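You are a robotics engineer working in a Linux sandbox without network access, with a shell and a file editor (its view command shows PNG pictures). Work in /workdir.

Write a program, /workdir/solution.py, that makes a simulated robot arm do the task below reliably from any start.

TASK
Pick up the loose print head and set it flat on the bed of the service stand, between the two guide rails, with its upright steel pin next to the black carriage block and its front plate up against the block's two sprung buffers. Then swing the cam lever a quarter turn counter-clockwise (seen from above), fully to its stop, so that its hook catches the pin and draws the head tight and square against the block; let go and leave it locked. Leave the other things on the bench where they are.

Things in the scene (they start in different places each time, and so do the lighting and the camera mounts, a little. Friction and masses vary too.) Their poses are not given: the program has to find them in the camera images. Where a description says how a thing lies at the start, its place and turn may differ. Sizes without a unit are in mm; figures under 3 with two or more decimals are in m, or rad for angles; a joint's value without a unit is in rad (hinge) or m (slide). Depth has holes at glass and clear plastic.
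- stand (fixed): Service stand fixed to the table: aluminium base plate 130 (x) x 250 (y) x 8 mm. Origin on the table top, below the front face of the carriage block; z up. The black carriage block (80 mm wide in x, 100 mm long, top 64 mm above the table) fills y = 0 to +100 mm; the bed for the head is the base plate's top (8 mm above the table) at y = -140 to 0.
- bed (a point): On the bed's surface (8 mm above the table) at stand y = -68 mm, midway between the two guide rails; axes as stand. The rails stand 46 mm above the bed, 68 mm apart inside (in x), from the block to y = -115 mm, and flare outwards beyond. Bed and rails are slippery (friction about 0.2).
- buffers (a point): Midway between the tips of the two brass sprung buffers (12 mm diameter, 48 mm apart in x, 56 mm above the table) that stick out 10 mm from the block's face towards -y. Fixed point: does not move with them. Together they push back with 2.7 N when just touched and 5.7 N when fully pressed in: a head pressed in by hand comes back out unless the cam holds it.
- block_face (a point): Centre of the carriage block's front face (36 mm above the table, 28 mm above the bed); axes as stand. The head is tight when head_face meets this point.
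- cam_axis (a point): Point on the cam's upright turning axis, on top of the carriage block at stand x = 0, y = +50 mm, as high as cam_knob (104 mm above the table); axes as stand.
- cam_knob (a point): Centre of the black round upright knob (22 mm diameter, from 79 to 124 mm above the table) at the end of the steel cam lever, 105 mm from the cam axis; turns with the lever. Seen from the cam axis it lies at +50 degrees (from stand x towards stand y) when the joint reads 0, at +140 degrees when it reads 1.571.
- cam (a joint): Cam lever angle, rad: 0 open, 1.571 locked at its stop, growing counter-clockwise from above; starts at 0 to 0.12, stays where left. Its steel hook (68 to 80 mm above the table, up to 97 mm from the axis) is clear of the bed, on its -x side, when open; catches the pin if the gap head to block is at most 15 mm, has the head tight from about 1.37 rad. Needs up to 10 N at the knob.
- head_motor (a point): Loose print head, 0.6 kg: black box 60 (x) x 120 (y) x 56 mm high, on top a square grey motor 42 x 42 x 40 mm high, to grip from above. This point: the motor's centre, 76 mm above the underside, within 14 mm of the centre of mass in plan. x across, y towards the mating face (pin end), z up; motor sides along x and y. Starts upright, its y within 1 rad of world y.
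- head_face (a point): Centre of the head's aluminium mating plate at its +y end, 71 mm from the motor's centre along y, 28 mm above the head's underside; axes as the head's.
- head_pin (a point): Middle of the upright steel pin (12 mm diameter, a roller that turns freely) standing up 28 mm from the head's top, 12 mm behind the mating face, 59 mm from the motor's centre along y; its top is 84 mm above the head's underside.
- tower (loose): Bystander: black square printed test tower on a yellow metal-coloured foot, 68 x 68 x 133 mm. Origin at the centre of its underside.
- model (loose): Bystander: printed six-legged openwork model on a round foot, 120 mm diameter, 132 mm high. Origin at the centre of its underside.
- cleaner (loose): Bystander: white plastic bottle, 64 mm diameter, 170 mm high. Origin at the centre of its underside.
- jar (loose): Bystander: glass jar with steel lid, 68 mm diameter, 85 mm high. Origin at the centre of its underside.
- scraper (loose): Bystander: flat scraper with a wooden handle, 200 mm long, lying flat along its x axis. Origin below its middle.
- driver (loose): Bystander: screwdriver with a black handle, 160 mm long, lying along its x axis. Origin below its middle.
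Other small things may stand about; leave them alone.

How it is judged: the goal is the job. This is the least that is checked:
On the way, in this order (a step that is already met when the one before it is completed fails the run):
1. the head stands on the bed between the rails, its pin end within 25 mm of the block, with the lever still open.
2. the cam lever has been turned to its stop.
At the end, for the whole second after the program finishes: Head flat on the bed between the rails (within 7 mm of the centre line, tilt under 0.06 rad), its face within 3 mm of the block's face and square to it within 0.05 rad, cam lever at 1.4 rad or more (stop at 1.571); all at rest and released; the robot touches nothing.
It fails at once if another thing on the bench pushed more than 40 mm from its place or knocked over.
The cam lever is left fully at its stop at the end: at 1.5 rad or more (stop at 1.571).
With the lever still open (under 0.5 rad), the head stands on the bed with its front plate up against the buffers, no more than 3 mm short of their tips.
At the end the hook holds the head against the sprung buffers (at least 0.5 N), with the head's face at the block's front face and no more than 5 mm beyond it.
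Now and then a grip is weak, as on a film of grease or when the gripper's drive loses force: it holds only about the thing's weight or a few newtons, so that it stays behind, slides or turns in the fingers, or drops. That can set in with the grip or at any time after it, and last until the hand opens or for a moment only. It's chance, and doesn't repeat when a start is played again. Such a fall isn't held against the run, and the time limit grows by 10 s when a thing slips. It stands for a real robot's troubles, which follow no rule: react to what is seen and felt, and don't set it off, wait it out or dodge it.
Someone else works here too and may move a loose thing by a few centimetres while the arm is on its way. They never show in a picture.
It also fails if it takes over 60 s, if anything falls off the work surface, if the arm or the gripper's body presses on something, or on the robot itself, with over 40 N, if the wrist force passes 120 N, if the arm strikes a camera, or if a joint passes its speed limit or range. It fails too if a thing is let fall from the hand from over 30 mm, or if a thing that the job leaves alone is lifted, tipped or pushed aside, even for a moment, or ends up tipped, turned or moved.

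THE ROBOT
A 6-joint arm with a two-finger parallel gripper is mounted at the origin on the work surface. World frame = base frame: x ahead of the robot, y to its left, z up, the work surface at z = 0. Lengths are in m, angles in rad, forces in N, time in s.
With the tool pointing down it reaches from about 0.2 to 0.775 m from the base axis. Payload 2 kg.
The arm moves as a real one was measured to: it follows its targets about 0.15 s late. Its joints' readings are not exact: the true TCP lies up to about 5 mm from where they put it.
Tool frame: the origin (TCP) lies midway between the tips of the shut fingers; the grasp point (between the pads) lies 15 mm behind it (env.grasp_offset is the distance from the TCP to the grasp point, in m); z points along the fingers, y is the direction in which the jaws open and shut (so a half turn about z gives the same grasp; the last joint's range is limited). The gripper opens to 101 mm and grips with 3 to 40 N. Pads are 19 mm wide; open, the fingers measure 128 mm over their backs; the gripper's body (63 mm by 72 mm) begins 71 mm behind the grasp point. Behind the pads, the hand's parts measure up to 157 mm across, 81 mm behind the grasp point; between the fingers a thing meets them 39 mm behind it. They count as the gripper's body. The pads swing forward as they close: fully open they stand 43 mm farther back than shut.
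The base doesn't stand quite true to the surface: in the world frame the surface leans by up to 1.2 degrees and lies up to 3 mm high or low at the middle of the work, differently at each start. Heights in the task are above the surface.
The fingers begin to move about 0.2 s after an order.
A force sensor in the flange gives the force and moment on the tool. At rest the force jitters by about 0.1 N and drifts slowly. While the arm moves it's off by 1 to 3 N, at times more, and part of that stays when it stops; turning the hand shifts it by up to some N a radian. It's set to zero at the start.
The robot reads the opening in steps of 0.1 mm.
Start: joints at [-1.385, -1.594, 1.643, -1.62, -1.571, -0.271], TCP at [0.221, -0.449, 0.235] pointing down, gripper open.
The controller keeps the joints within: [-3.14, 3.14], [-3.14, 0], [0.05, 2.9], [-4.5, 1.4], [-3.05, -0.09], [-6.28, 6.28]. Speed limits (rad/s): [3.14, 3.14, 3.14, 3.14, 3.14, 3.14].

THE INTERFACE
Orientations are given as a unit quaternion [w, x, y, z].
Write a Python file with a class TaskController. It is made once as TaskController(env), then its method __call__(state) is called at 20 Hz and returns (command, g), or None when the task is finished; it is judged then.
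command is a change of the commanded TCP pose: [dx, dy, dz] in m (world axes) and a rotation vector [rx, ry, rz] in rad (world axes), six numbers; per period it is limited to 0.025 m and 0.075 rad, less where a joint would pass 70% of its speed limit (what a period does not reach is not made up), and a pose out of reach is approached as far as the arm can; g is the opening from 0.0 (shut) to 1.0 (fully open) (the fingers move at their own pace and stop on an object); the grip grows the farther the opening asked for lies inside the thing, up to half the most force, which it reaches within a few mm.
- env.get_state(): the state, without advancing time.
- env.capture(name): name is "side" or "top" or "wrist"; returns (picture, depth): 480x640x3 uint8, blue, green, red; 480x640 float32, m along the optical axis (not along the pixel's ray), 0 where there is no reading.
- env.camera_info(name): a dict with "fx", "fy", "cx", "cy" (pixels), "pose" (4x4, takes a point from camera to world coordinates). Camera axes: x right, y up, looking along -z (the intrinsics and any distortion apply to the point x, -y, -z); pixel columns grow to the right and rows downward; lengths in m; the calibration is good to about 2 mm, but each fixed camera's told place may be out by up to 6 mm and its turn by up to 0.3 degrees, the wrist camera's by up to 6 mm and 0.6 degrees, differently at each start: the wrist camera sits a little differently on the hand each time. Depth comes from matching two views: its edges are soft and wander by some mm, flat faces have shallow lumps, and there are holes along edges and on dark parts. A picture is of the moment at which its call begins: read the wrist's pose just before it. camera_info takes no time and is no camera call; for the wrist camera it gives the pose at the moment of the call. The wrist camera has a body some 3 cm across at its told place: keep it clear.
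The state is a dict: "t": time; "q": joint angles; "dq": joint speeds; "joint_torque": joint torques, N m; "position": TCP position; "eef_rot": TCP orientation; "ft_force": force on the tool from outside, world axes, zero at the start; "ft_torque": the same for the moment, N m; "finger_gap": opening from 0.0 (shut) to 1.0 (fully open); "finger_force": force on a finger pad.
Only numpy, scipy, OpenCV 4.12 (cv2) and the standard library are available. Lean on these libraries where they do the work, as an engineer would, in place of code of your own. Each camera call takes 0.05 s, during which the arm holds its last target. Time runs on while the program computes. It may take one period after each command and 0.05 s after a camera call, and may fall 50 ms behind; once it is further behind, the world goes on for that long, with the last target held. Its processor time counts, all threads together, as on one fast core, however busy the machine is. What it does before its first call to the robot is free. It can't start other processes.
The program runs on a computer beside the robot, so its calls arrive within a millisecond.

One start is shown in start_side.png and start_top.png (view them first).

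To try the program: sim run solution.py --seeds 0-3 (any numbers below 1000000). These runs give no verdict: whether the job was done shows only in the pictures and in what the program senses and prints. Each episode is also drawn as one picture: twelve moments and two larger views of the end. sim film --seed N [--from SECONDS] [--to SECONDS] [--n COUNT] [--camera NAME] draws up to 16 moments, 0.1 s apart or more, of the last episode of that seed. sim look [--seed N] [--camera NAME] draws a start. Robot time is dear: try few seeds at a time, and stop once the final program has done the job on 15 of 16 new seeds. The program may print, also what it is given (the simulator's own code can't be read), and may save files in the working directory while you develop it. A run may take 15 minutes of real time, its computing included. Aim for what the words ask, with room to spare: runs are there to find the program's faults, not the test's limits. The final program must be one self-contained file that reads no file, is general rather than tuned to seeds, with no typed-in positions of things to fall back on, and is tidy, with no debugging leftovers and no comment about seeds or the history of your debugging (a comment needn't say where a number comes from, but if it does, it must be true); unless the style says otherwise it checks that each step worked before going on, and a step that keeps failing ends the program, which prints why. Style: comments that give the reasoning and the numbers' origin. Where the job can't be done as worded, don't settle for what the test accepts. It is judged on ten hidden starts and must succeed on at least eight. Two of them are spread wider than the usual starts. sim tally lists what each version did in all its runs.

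View /workdir/start_side.png

View /workdir/start_top.png

```bash
cd /workdir; ls -la; sim --help; sim run --help; sim look --help; sim film --help; nproc; python3 -V
```

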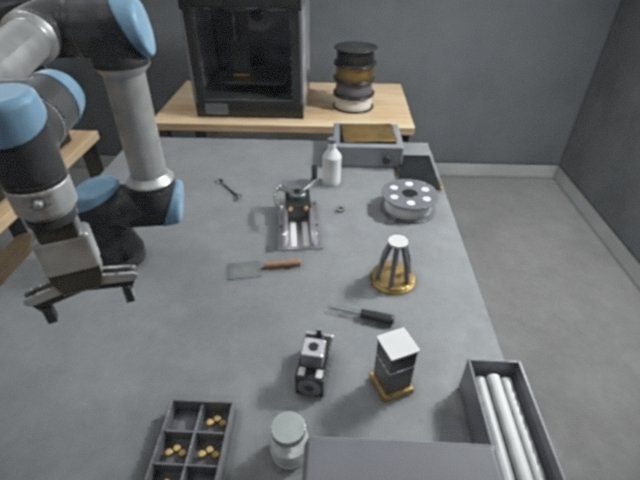

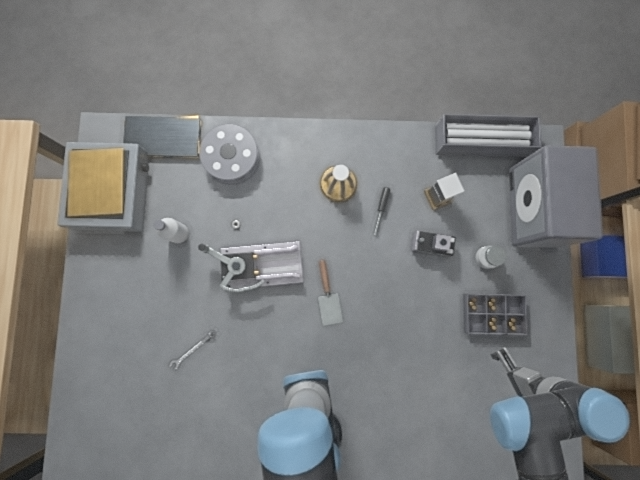

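```text
total 756
drwxr-xr-x  3 agent agent   4096 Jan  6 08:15 .
drwxr-xr-x 23 root  root    4096 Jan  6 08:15 ..
drwxr-xr-x  2 agent agent   4096 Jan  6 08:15 pics
-rw-r--r--  1 agent agent 383973 Jan  1  1970 start_side.png
-rw-r--r--  1 agent agent 375692 Jan  1  1970 start_top.png
usage: sim [-h] {run,look,film,tally} ...

positional arguments:
  {run,look,film,tally}

options:
  -h, --help            show this help message and exit
usage: sim run [-h] [--seeds SEEDS] [--film] program

positional arguments:
  program

options:
  -h, --help     show this help message and exit
  --seeds SEEDS
  --film
usage: sim look [-h] [--seed SEED] [--camera CAMERA]

options:
  -h, --help       show this help message and exit
  --seed SEED
  --camera CAMERA
usage: sim film [-h] [--seed SEED] [--from START] [--to STOP] [--n N]
                [--camera CAMERA]

options:
  -h, --help       show this help message and exit
  --seed SEED
  --from START
  --to STOP
  --n N
  --camera CAMERA
4
Python 3.13.15
```

```bash
cd /workdir; for s in 0 1 2 3 4 5; do sim look --seed $s --camera top; done; sim look --seed 0 --camera wrist; ls pics; python3 -c "import cv2,scipy,numpy;print(cv2.__version__,scipy.__version__,numpy.__version__)"; python3 -c "import matplotlib"
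```

```text
picture: /workdir/pics/look_1.png
picture: /workdir/pics/look_2.png
picture: /workdir/pics/look_3.png
picture: /workdir/pics/look_4.png
picture: /workdir/pics/look_5.png
picture: /workdir/pics/look_6.png
picture: /workdir/pics/look_7.png
look_1.png
look_2.png
look_3.png
look_4.png
look_5.png
look_6.png
look_7.png
4.12.0 1.16.1 2.3.5
Traceback (most recent call last):
  File "<string>", line 1, in <module>
    import matplotlib
ModuleNotFoundError: No module named 'matplotlib'
```

```bash
cd /workdir; python3 -c "
import cv2,numpy as np
im=[cv2.imread(f'pics/look_{i}.png') for i in range(1,7)]
print(im[0].shape)
im=[cv2.resize(i,(640,480)) for i in im]
cv2.imwrite('m.png',np.vstack([np.hstack(im[:3]),np.hstack(im[3:])]))"
```

View /workdir/m.png

View /workdir/pics/look_7.png

```text
(480, 640, 3)
```

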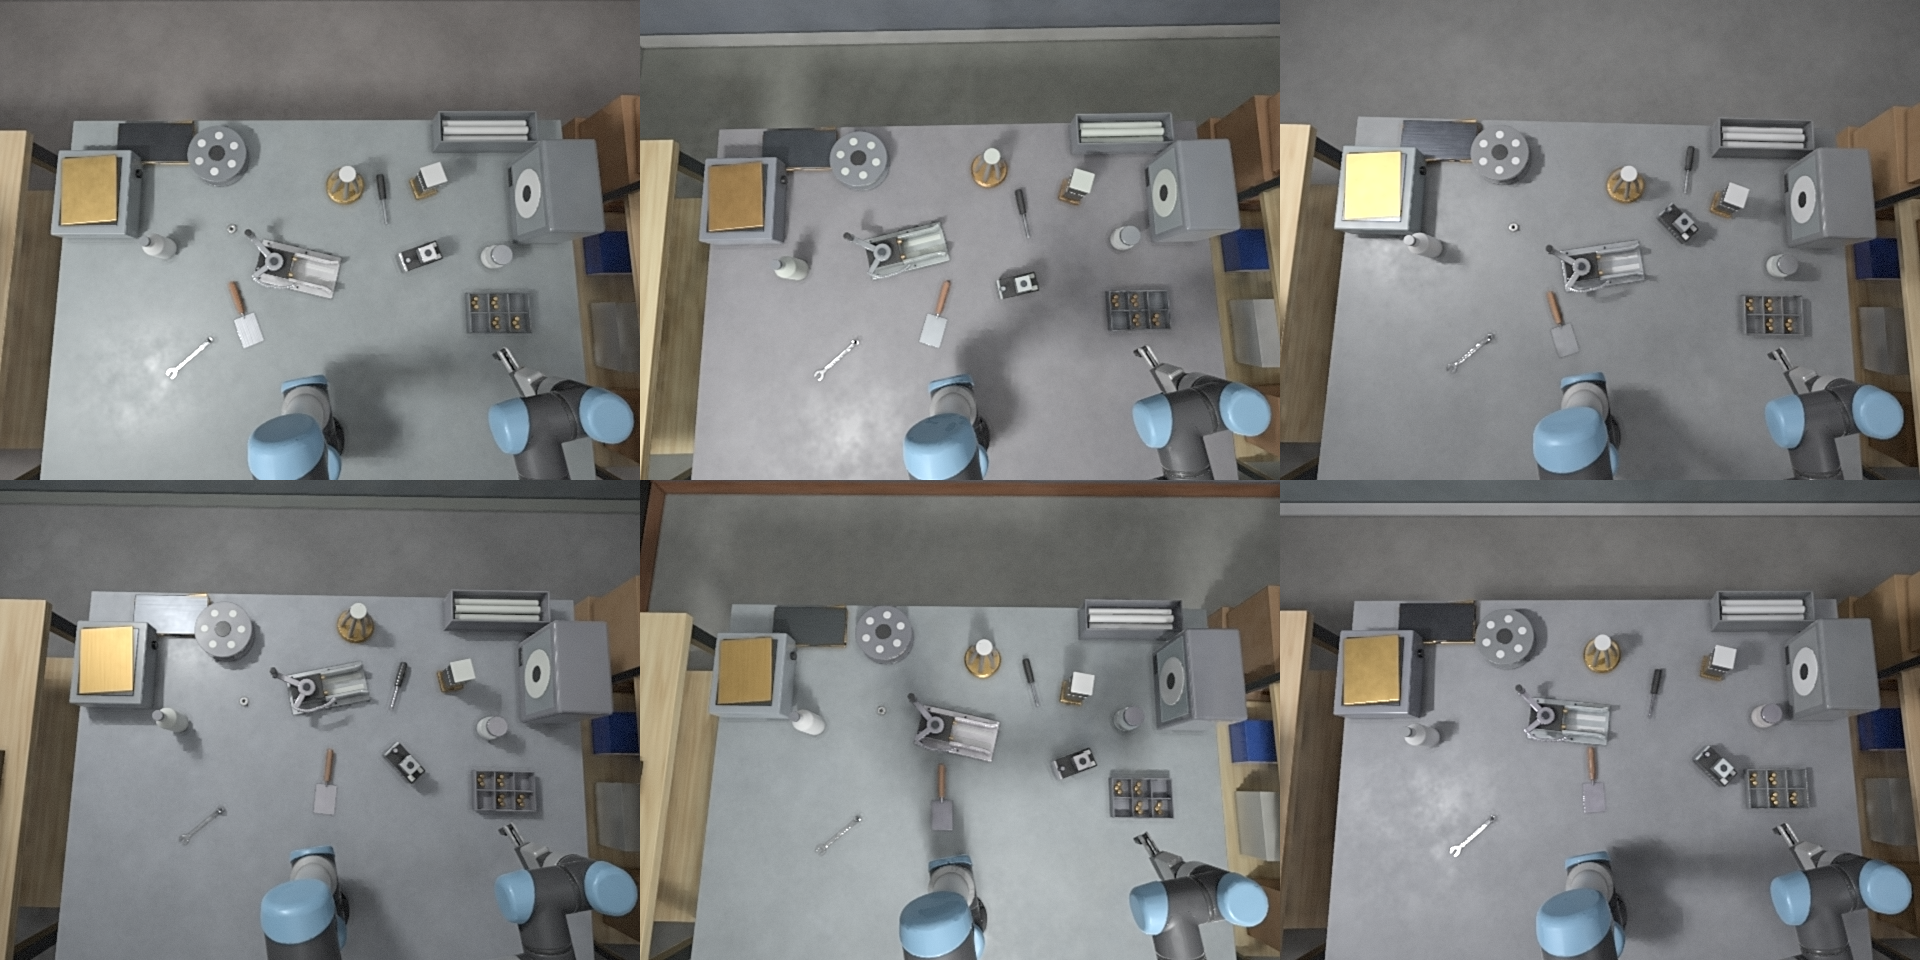

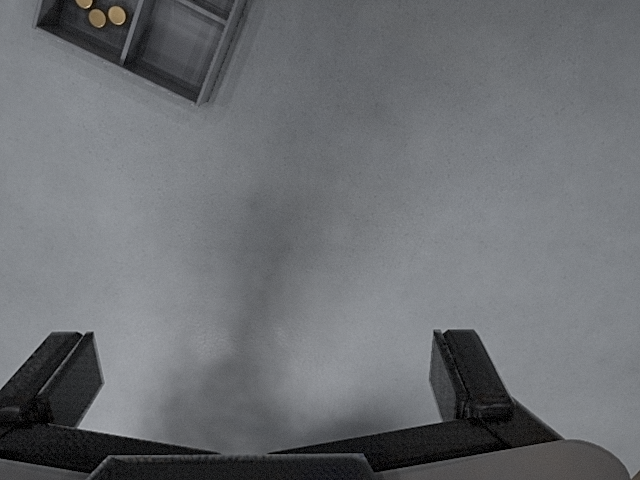

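```bash
cd /workdir; mkdir -p data; cat > probe.py <<'E'
import numpy as np, pickle, time, os
class TaskController:
    def __init__(s, env):
        s.env=env
    def __call__(s, st):
        d={'st':st}
        for n in ('top','side','wrist'):
            i=s.env.camera_info(n); d[n]=(i,)+tuple(s.env.capture(n))
            print(n,i)
        print(st, s.env.grasp_offset, [a for a in dir(s.env) if not a.startswith('_')])
        pickle.dump(d,open('/workdir/data/init_%d.pkl'%(time.time()*1000),'wb'))
        return None
E
sim run probe.py --seeds 0-0; ls data pics
```

```text
seed 0: ran (1.45 s)
  peaks (forces smoothed over 0.04 s; joint_speed as a share of its limit): {'wrist_N': 0.02, 'joint_speed': 0.0}
  printed:
    top {'fx': 408.66807519158243, 'fy': 408.66807519158243, 'cx': 321.8410712064929, 'cy': 238.719882837353, 'pose': array([[-0.00732014,  0.98851065, -0.15097385,  0.40005286],
           [-0.99992902, -0.00865529, -0.00818837, -0.02228399],
           [-0.00940101,  0.1509032 ,  0.98850384,  1.26919869],
           [ 0.        ,  0.        ,  0.        ,  1.        ]])}
    side {'fx': 436.2374032884535, 'fy': 436.2374032884535, 'cx': 316.08015497296515, 'cy': 239.58562133247707, 'pose': array([[ 0.99943136, -0.02501902,  0.02260552,  0.60722774],
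           [ 0.03295582,  0.58297156, -0.81182392, -0.93415764],
           [ 0.00713266,  0.81210727,  0.58346458,  0.75408077],
           [ 0.        ,  0.        ,  0.        ,  1.        ]])}
    wrist {'fx': 502.6197924527058, 'fy': 502.6197924527058, 'cx': 324.19633588723855, 'cy': 242.8544673626294, 'pose': array([[-0.89747873,  0.40625662,  0.17171918,  0.24130794],
           [-0.4410558 , -0.82550842, -0.35214434, -0.53702719],
           [-0.00130534, -0.3917798 ,  0.92005809,  0.40949555],
           [ 0.        ,  0.        ,  0.        ,  1.        ]])}
    {'t': 0.0, 'q': array([-1.385304, -1.5939  ,  1.643412, -1.6203  , -1.5708  , -0.271308]), 'dq': array([ 0.00092452, -0.00057777, -0.00183761, -0.00055071, -0.00145044,
           -0.00011657]), 'joint_torque': array([-2.01775574e-01, -2.11469136e+01, -2.25226101e+01, -2.40449458e+00,
           -3.12212742e-03,  1.77091987e-03]), 'position': array([ 0.22054   , -0.44872193,  0.23498797]), 'eef_rot': array([-1.82576480e-06,  8.48845912e-01, -5.28640348e-01, -4.16816148e-06]), 'ft_force': array([0., 0., 0.]), 'ft_torque': array([-4.66278027e-05, -6.56068080e-04,  3.96862405e-04]), 'finger_force': 0.0, 'finger_gap': 1.0} 0.015 ['Unreachable', 'camera_info', 'capture', 'get_state', 'grasp_offset']
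1 run
data:
init_1799223447756.pkl

pics:
look_1.png
look_2.png
look_3.png
look_4.png
look_5.png
look_6.png
look_7.png
```

```bash
cd /workdir; cat > viz.py <<'E'
import numpy as np, cv2, pickle, glob
def cloud(i,d):
    v,u=np.mgrid[:480,:640]
    p=np.stack([(u-i['cx'])/i['fx']*d,-(v-i['cy'])/i['fy']*d,-d],-1)
    return p@i['pose'][:3,:3].T+i['pose'][:3,3]
def hcol(z,d,lo=-.01,hi=.14):
    c=cv2.applyColorMap(np.clip((z-lo)/(hi-lo)*255,0,255).astype(np.uint8),cv2.COLORMAP_TURBO); c[d==0]=0; return c
E
python3 -c "
from viz import *
D=pickle.load(open(sorted(glob.glob('data/init*'))[0],'rb'))
o=[]
for n,(a,b,c,e) in (('top',(140,330,210,540)),('side',(170,420,200,530))):
    i,im,d=D[n];P=cloud(i,d)
    o.append(np.hstack([im[a:b,c:e],hcol(P[...,2],d)[a:b,c:e]]))
cv2.imwrite('m.png',cv2.resize(np.vstack(o),None,fx=3,fy=3,interpolation=cv2.INTER_NEAREST))
"
```

View /workdir/m.png

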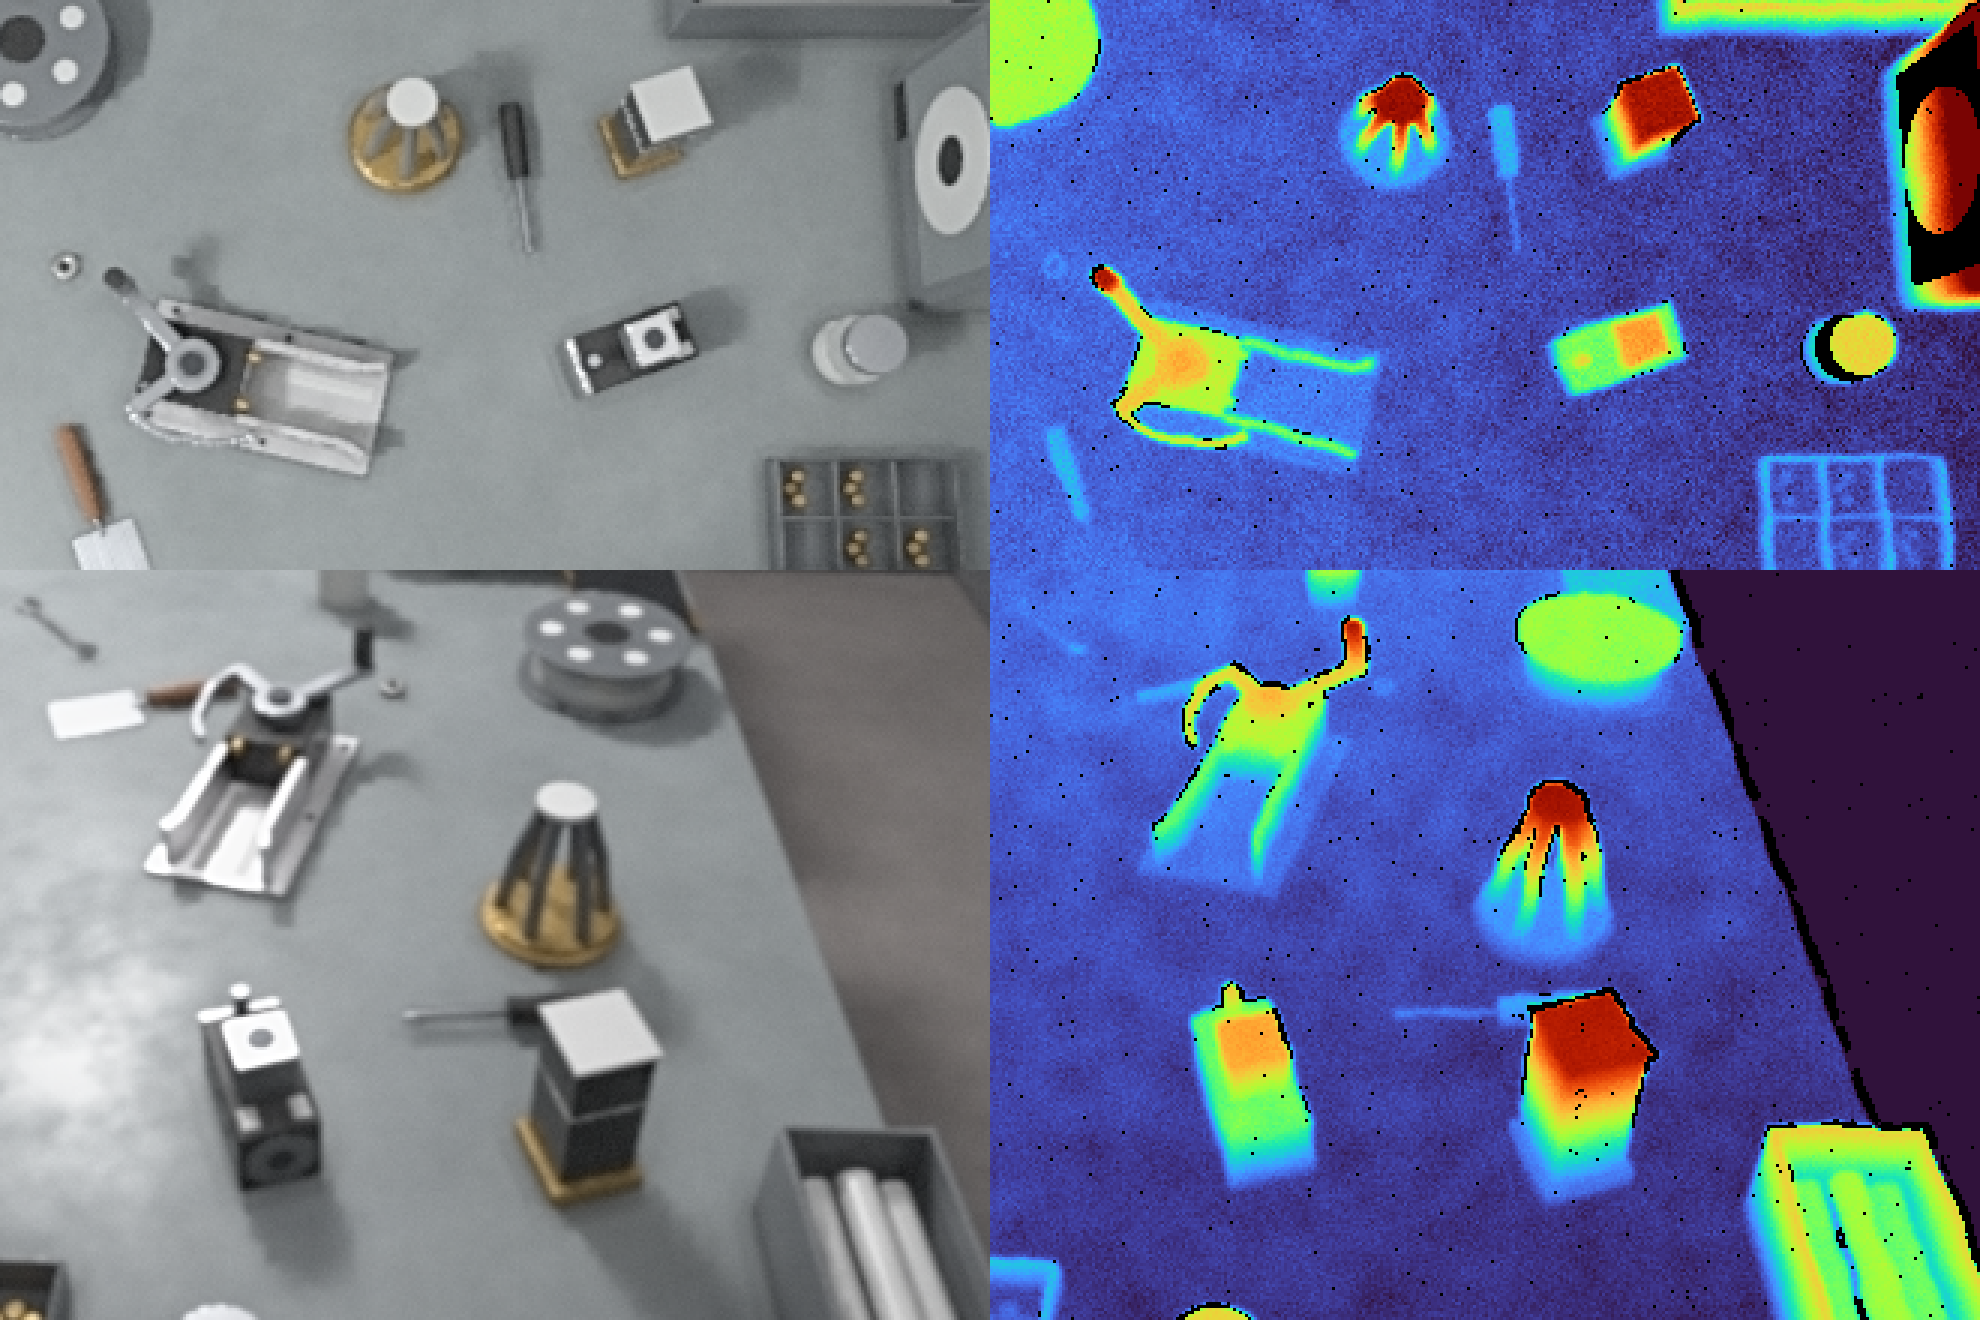

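```bash
cd /workdir; cat > probe.py <<'E'
import numpy as np, pickle, time, os, cv2
from scipy.spatial.transform import Rotation as Rot
def cloud(i,d):
    v,u=np.mgrid[:480,:640]
    p=np.stack([(u-i['cx'])/i['fx']*d,-(v-i['cy'])/i['fy']*d,-d],-1)
    return (p@i['pose'][:3,:3].T+i['pose'][:3,3])[d>0]
def plane(P):
    Q=P[(P[:,0]>.15)&(P[:,0]<.8)&(abs(P[:,1])<.5)&(abs(P[:,2])<.03)][::7]
    A=np.c_[Q[:,:2],np.ones(len(Q))];k=np.ones(len(Q),bool)
    for t in (.01,.006,.004,.004):
        c=np.linalg.lstsq(A[k],Q[k,2],rcond=None)[0];k=abs(A@c-Q[:,2])<t
    return c
C=.004;X0=.1;Y0=-.6
def hmap(P,c):
    z=P[:,2]-P[:,:2]@c[:2]-c[2]
    i=((P[:,0]-X0)/C+.5).astype(int);j=((P[:,1]-Y0)/C+.5).astype(int)
    k=(i>=0)&(i<200)&(j>=0)&(j<300)
    H=np.full((200,300),-1,np.float32);np.maximum.at(H,(i[k],j[k]),z[k].astype(np.float32));return H
def match(H,layers,yaws,n):
    g=np.arange(-n,n+1)*C;X,Y=np.meshgrid(g,g,indexing='ij');best=(-1,)
    for a in yaws:
        x=np.cos(a)*X+np.sin(a)*Y;y=-np.sin(a)*X+np.cos(a)*Y;S=0
        for f,lo,hi in layers:
            m=f(x,y).astype(np.float32);S=S+cv2.filter2D(((H>lo)&(H<hi)).astype(np.float32),-1,m/m.sum())
        i,j=np.unravel_index(S.argmax(),S.shape)
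        if S[i,j]/len(layers)>best[0]:best=(S[i,j]/len(layers),X0+i*C,Y0+j*C,a)
    return best
box=lambda x,y,a,b,c,d:(x>a)&(x<b)&(y>c)&(y<d)
HEAD=[(lambda x,y:box(x,y,-.019,.019,-.019,.019),.085,.106),(lambda x,y:box(x,y,-.028,.028,-.047,.069)&~box(x,y,-.026,.026,-.026,.026),.045,.068),(lambda x,y:box(x,y,-.045,.045,-.065,.086)&~box(x,y,-.035,.035,-.055,.076),-2,.035)]
STAND=[(lambda x,y:box(x,y,-.037,.037,.003,.097),.055,.098),(lambda x,y:box(abs(x),y,.034,.042,-.115,0),.03,.065),(lambda x,y:box(x,y,-.026,.026,-.135,-.018),-2,.02)]
def down(yaw): return Rot.from_euler('z',yaw)*Rot.from_euler('x',np.pi)
class TaskController:
    def __init__(s, env):
        s.env=env;s.g=s.run();s.D=[]
    def __call__(s, st):
        s.st=st;return next(s.g,None)
    def snap(s,n,tag):
        st=s.env.get_state();i=s.env.camera_info(n);im,d=s.env.capture(n);s.D.append((tag,n,st,i,im,d));return i,d
    def go(s,p,yaw,g=1.):
        p=np.array(p);n=int(max(np.linalg.norm(p-s.p)/.012,abs(yaw-s.yaw)/.045))+5
        u=np.linspace(0,1,n+1);u=np.diff(u*u*(3-2*u))
        for k in u: yield np.r_[(p-s.p)*k,0,0,(yaw-s.yaw)*k],g
        s.p=p;s.yaw=yaw
        for k in range(10):
            yield np.zeros(6),g
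            if k%2: print(k,((s.st['position']-p)*1e3).round(1),end=' ')
        print(s.st['ft_force'].round(1),s.st['q'].round(2))
    def run(s):
        s.p=s.st['position'].copy();R=Rot.from_quat(s.st['eef_rot'],scalar_first=True).as_matrix();s.yaw=np.arctan2(R[1,0],R[0,0])
        P=cloud(*s.snap('top','init'));s.snap('side','init');s.snap('wrist','init');c=plane(P);H=hmap(P,c)
        h=match(H,HEAD,np.arange(-1.3,1.3,.1),28);t=match(H,STAND,np.arange(-1,1,.07),38);print(c,h,t,s.env.get_state()['t'])
        yield from s.go([h[1],h[2],.22],h[3]-np.pi/2);s.snap('wrist','head-')
        yield from s.go([h[1],h[2],.22],h[3]+np.pi/2);s.snap('wrist','head+')
        yield from s.go([h[1],h[2],.13],h[3]+np.pi/2);s.snap('wrist','head+low')
        yield from s.go([h[1],h[2],.13],h[3]+np.pi/2,.6);s.snap('wrist','head+low.6')
        yield from s.go([h[1],h[2],.22],h[3]+np.pi/2,0);s.snap('wrist','shut')
        e=np.array([-np.sin(t[3]),np.cos(t[3])]);o=np.array(t[1:3])
        yield from s.go([*(o-.03*e),.2],t[3]+np.pi/2);s.snap('wrist','stand')
        yield from s.go([*(o+.08*e),.2],t[3]+np.pi/2);s.snap('wrist','cam')
        yield from s.go([*(o-.03*e),.2],t[3]-np.pi/2);s.snap('wrist','stand-')
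        pickle.dump((s.D,c,h,t),open('/workdir/data/p_%d.pkl'%(time.time()*1000),'wb'))
E
sim run probe.py --seeds 0-1; python3 -c "
from viz import *
D,c,h,t=pickle.load(open(sorted(glob.glob('data/p_*'))[0],'rb'))
o=[]
for tag,n,st,i,im,d in D[3:]:
    P=cloud(i,d);o.append(np.hstack([im,hcol(P[...,2]-P[...,:2]@c[:2]-c[2],d)]))
cv2.imwrite('m.png',np.vstack([np.hstack(o[k:k+2]) for k in range(0,8,2)]))
"
```

View /workdir/m.png

```text
seed 0: ran (19.46 s, 0.61 s of it while the program computed)
  peaks (forces smoothed over 0.04 s; joint_speed as a share of its limit): {'wrist_N': 1.08, 'joint_speed': 0.4}
  printed:
    [-0.00125335  0.01249372  0.00506574] (np.float32(0.9381311), np.float64(0.536), np.float64(-0.31599999999999995), np.float64(0.3000000000000014)) (np.float32(0.97108364), np.float64(0.504), np.float64(0.08400000000000007), np.float64(-0.22999999999999932)) 0.7583
    1 [-2.4 -1.   0.1] 3 [-0.6 -0.3 -0. ] 5 [-0.2 -0.1 -0. ] 7 [-0. -0.  0.] 9 [-0. -0. -0.] [ 0.5 -0.7 -0.1] [-0.75 -1.29  1.34 -1.62 -1.57  0.52]
    1 [ 0. -0.  0.] 3 [ 0. -0.  0.] 5 [ 0. -0.  0.] 7 [-0. -0.  0.] 9 [0. 0. 0.] [ -3.4 -10.3  -0.1] [-0.75 -1.29  1.34 -1.62 -1.57 -2.62]
    1 [-0.1  0.1  4.1] 3 [-0.1  0.1  1. ] 5 [-0.   0.   0.3] 7 [-0.  -0.   0.1] 9 [0. 0. 0.] [ -3.  -10.5   0.5] [-0.75 -1.26  1.53 -1.84 -1.57 -2.62]
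    1 [0. 0. 0.] 3 [-0. -0.  0.] 5 [ 0. -0.  0.] 7 [-0.  0.  0.] 9 [ 0.  0. -0.] [ -3.1 -10.6   0.4] [-0.75 -1.26  1.53 -1.84 -1.57 -2.62]
    1 [ 0.3 -0.3 -4.1] 3 [ 0.1 -0.1 -1. ] 5 [ 0.  -0.  -0.3] 7 [ 0.  -0.  -0.1] 9 [ 0. -0. -0.] [ -3.2 -10.5  -0.4] [-0.75 -1.29  1.34 -1.62 -1.57 -2.62]
    1 [ 0.3 -2.4  0.2] 3 [ 0.1 -0.6  0.1] 5 [ 0.  -0.2  0. ] 7 [ 0. -0.  0.] 9 [ 0. -0.  0.] [-5.4 -9.2  0.1] [-0.16 -1.59  1.73 -1.71 -1.57 -1.5 ]
    1 [-0.9 -4.   0. ] 3 [-0.3 -1.  -0. ] 5 [-0.1 -0.3 -0. ] 7 [-0.  -0.1 -0. ] 9 [-0. -0.  0.] [-5.6 -9.5 -0.2] [ 0.05 -1.47  1.61 -1.71 -1.57 -1.29]
    1 [0.  0.2 0. ] 3 [0. 0. 0.] 5 [0. 0. 0.] 7 [ 0.  0. -0.] 9 [ 0. -0.  0.] [ 3.  -1.1 -0.4] [-0.16 -1.59  1.72 -1.71 -1.57  1.64]
seed 1: ran (19.52 s, 0.72 s of it while the program computed)
  peaks (forces smoothed over 0.04 s; joint_speed as a share of its limit): {'wrist_N': 1.08, 'joint_speed': 0.4}
  printed:
    [-0.01959544  0.00294191  0.01115452] (np.float32(0.9666307), np.float64(0.44000000000000006), np.float64(-0.172), np.float64(0.2000000000000013)) (np.float32(0.9770115), np.float64(0.552), np.float64(0.19200000000000006), np.float64(0.2600000000000011)) 0.875
    1 [-1.6 -2.   0.1] 3 [-0.4 -0.5  0. ] 5 [-0.1 -0.1 -0. ] 7 [-0. -0. -0.] 9 [-0. -0. -0.] [-1.2 -0.6  0. ] [-0.66 -1.66  1.74 -1.65 -1.57  0.71]
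    1 [ 0. -0. -0.] 3 [ 0. -0. -0.] 5 [-0.  0. -0.] 7 [0. 0. 0.] 9 [0. 0. 0.] [-3.3  6.1  0.1] [-0.66 -1.66  1.74 -1.65 -1.57 -2.43]
    1 [-0.1  0.1  4.2] 3 [-0.1  0.   1.1] 5 [-0.   0.   0.3] 7 [-0.   0.   0.1] 9 [0. 0. 0.] [-3.4  6.4  0.5] [-0.66 -1.62  1.94 -1.89 -1.57 -2.43]
    1 [-0. -0. -0.] 3 [ 0. -0. -0.] 5 [ 0. -0. -0.] 7 [ 0. -0. -0.] 9 [ 0.  0. -0.] [-3.6  6.6  0.6] [-0.66 -1.62  1.94 -1.89 -1.57 -2.43]
    1 [ 0.3 -0.2 -4.2] 3 [ 0.1 -0.1 -1.1] 5 [ 0.  -0.  -0.3] 7 [ 0.  -0.  -0.1] 9 [ 0. -0. -0.] [-3.2  6.5 -0.1] [-0.66 -1.66  1.74 -1.65 -1.57 -2.43]
    1 [-0.9 -2.5  0.1] 3 [-0.3 -0.6 -0. ] 5 [-0.1 -0.1 -0. ] 7 [-0. -0. -0.] 9 [ 0. -0. -0.] [-3.6  6.1  0.5] [ 0.05 -1.39  1.51 -1.69 -1.57 -1.78]
    1 [ 1.1 -3.9  0. ] 3 [ 0.3 -1.  -0. ] 5 [ 0.1 -0.2 -0. ] 7 [ 0.  -0.1 -0. ] 9 [ 0. -0. -0.] [-3.5  6.3 -0.3] [ 0.24 -1.35  1.47 -1.68 -1.57 -1.59]
    1 [-0.   0.2 -0. ] 3 [-0.  0. -0.] 5 [-0.  0. -0.] 7 [-0.  0. -0.] 9 [ 0.  0. -0.] [-0.6  0.2  0. ] [ 0.05 -1.39  1.51 -1.69 -1.57  1.36]
seed 0 drawn, picture: /workdir/pics/film_3_0.png
seed 1 drawn, picture: /workdir/pics/film_3_1.png
2 run
```

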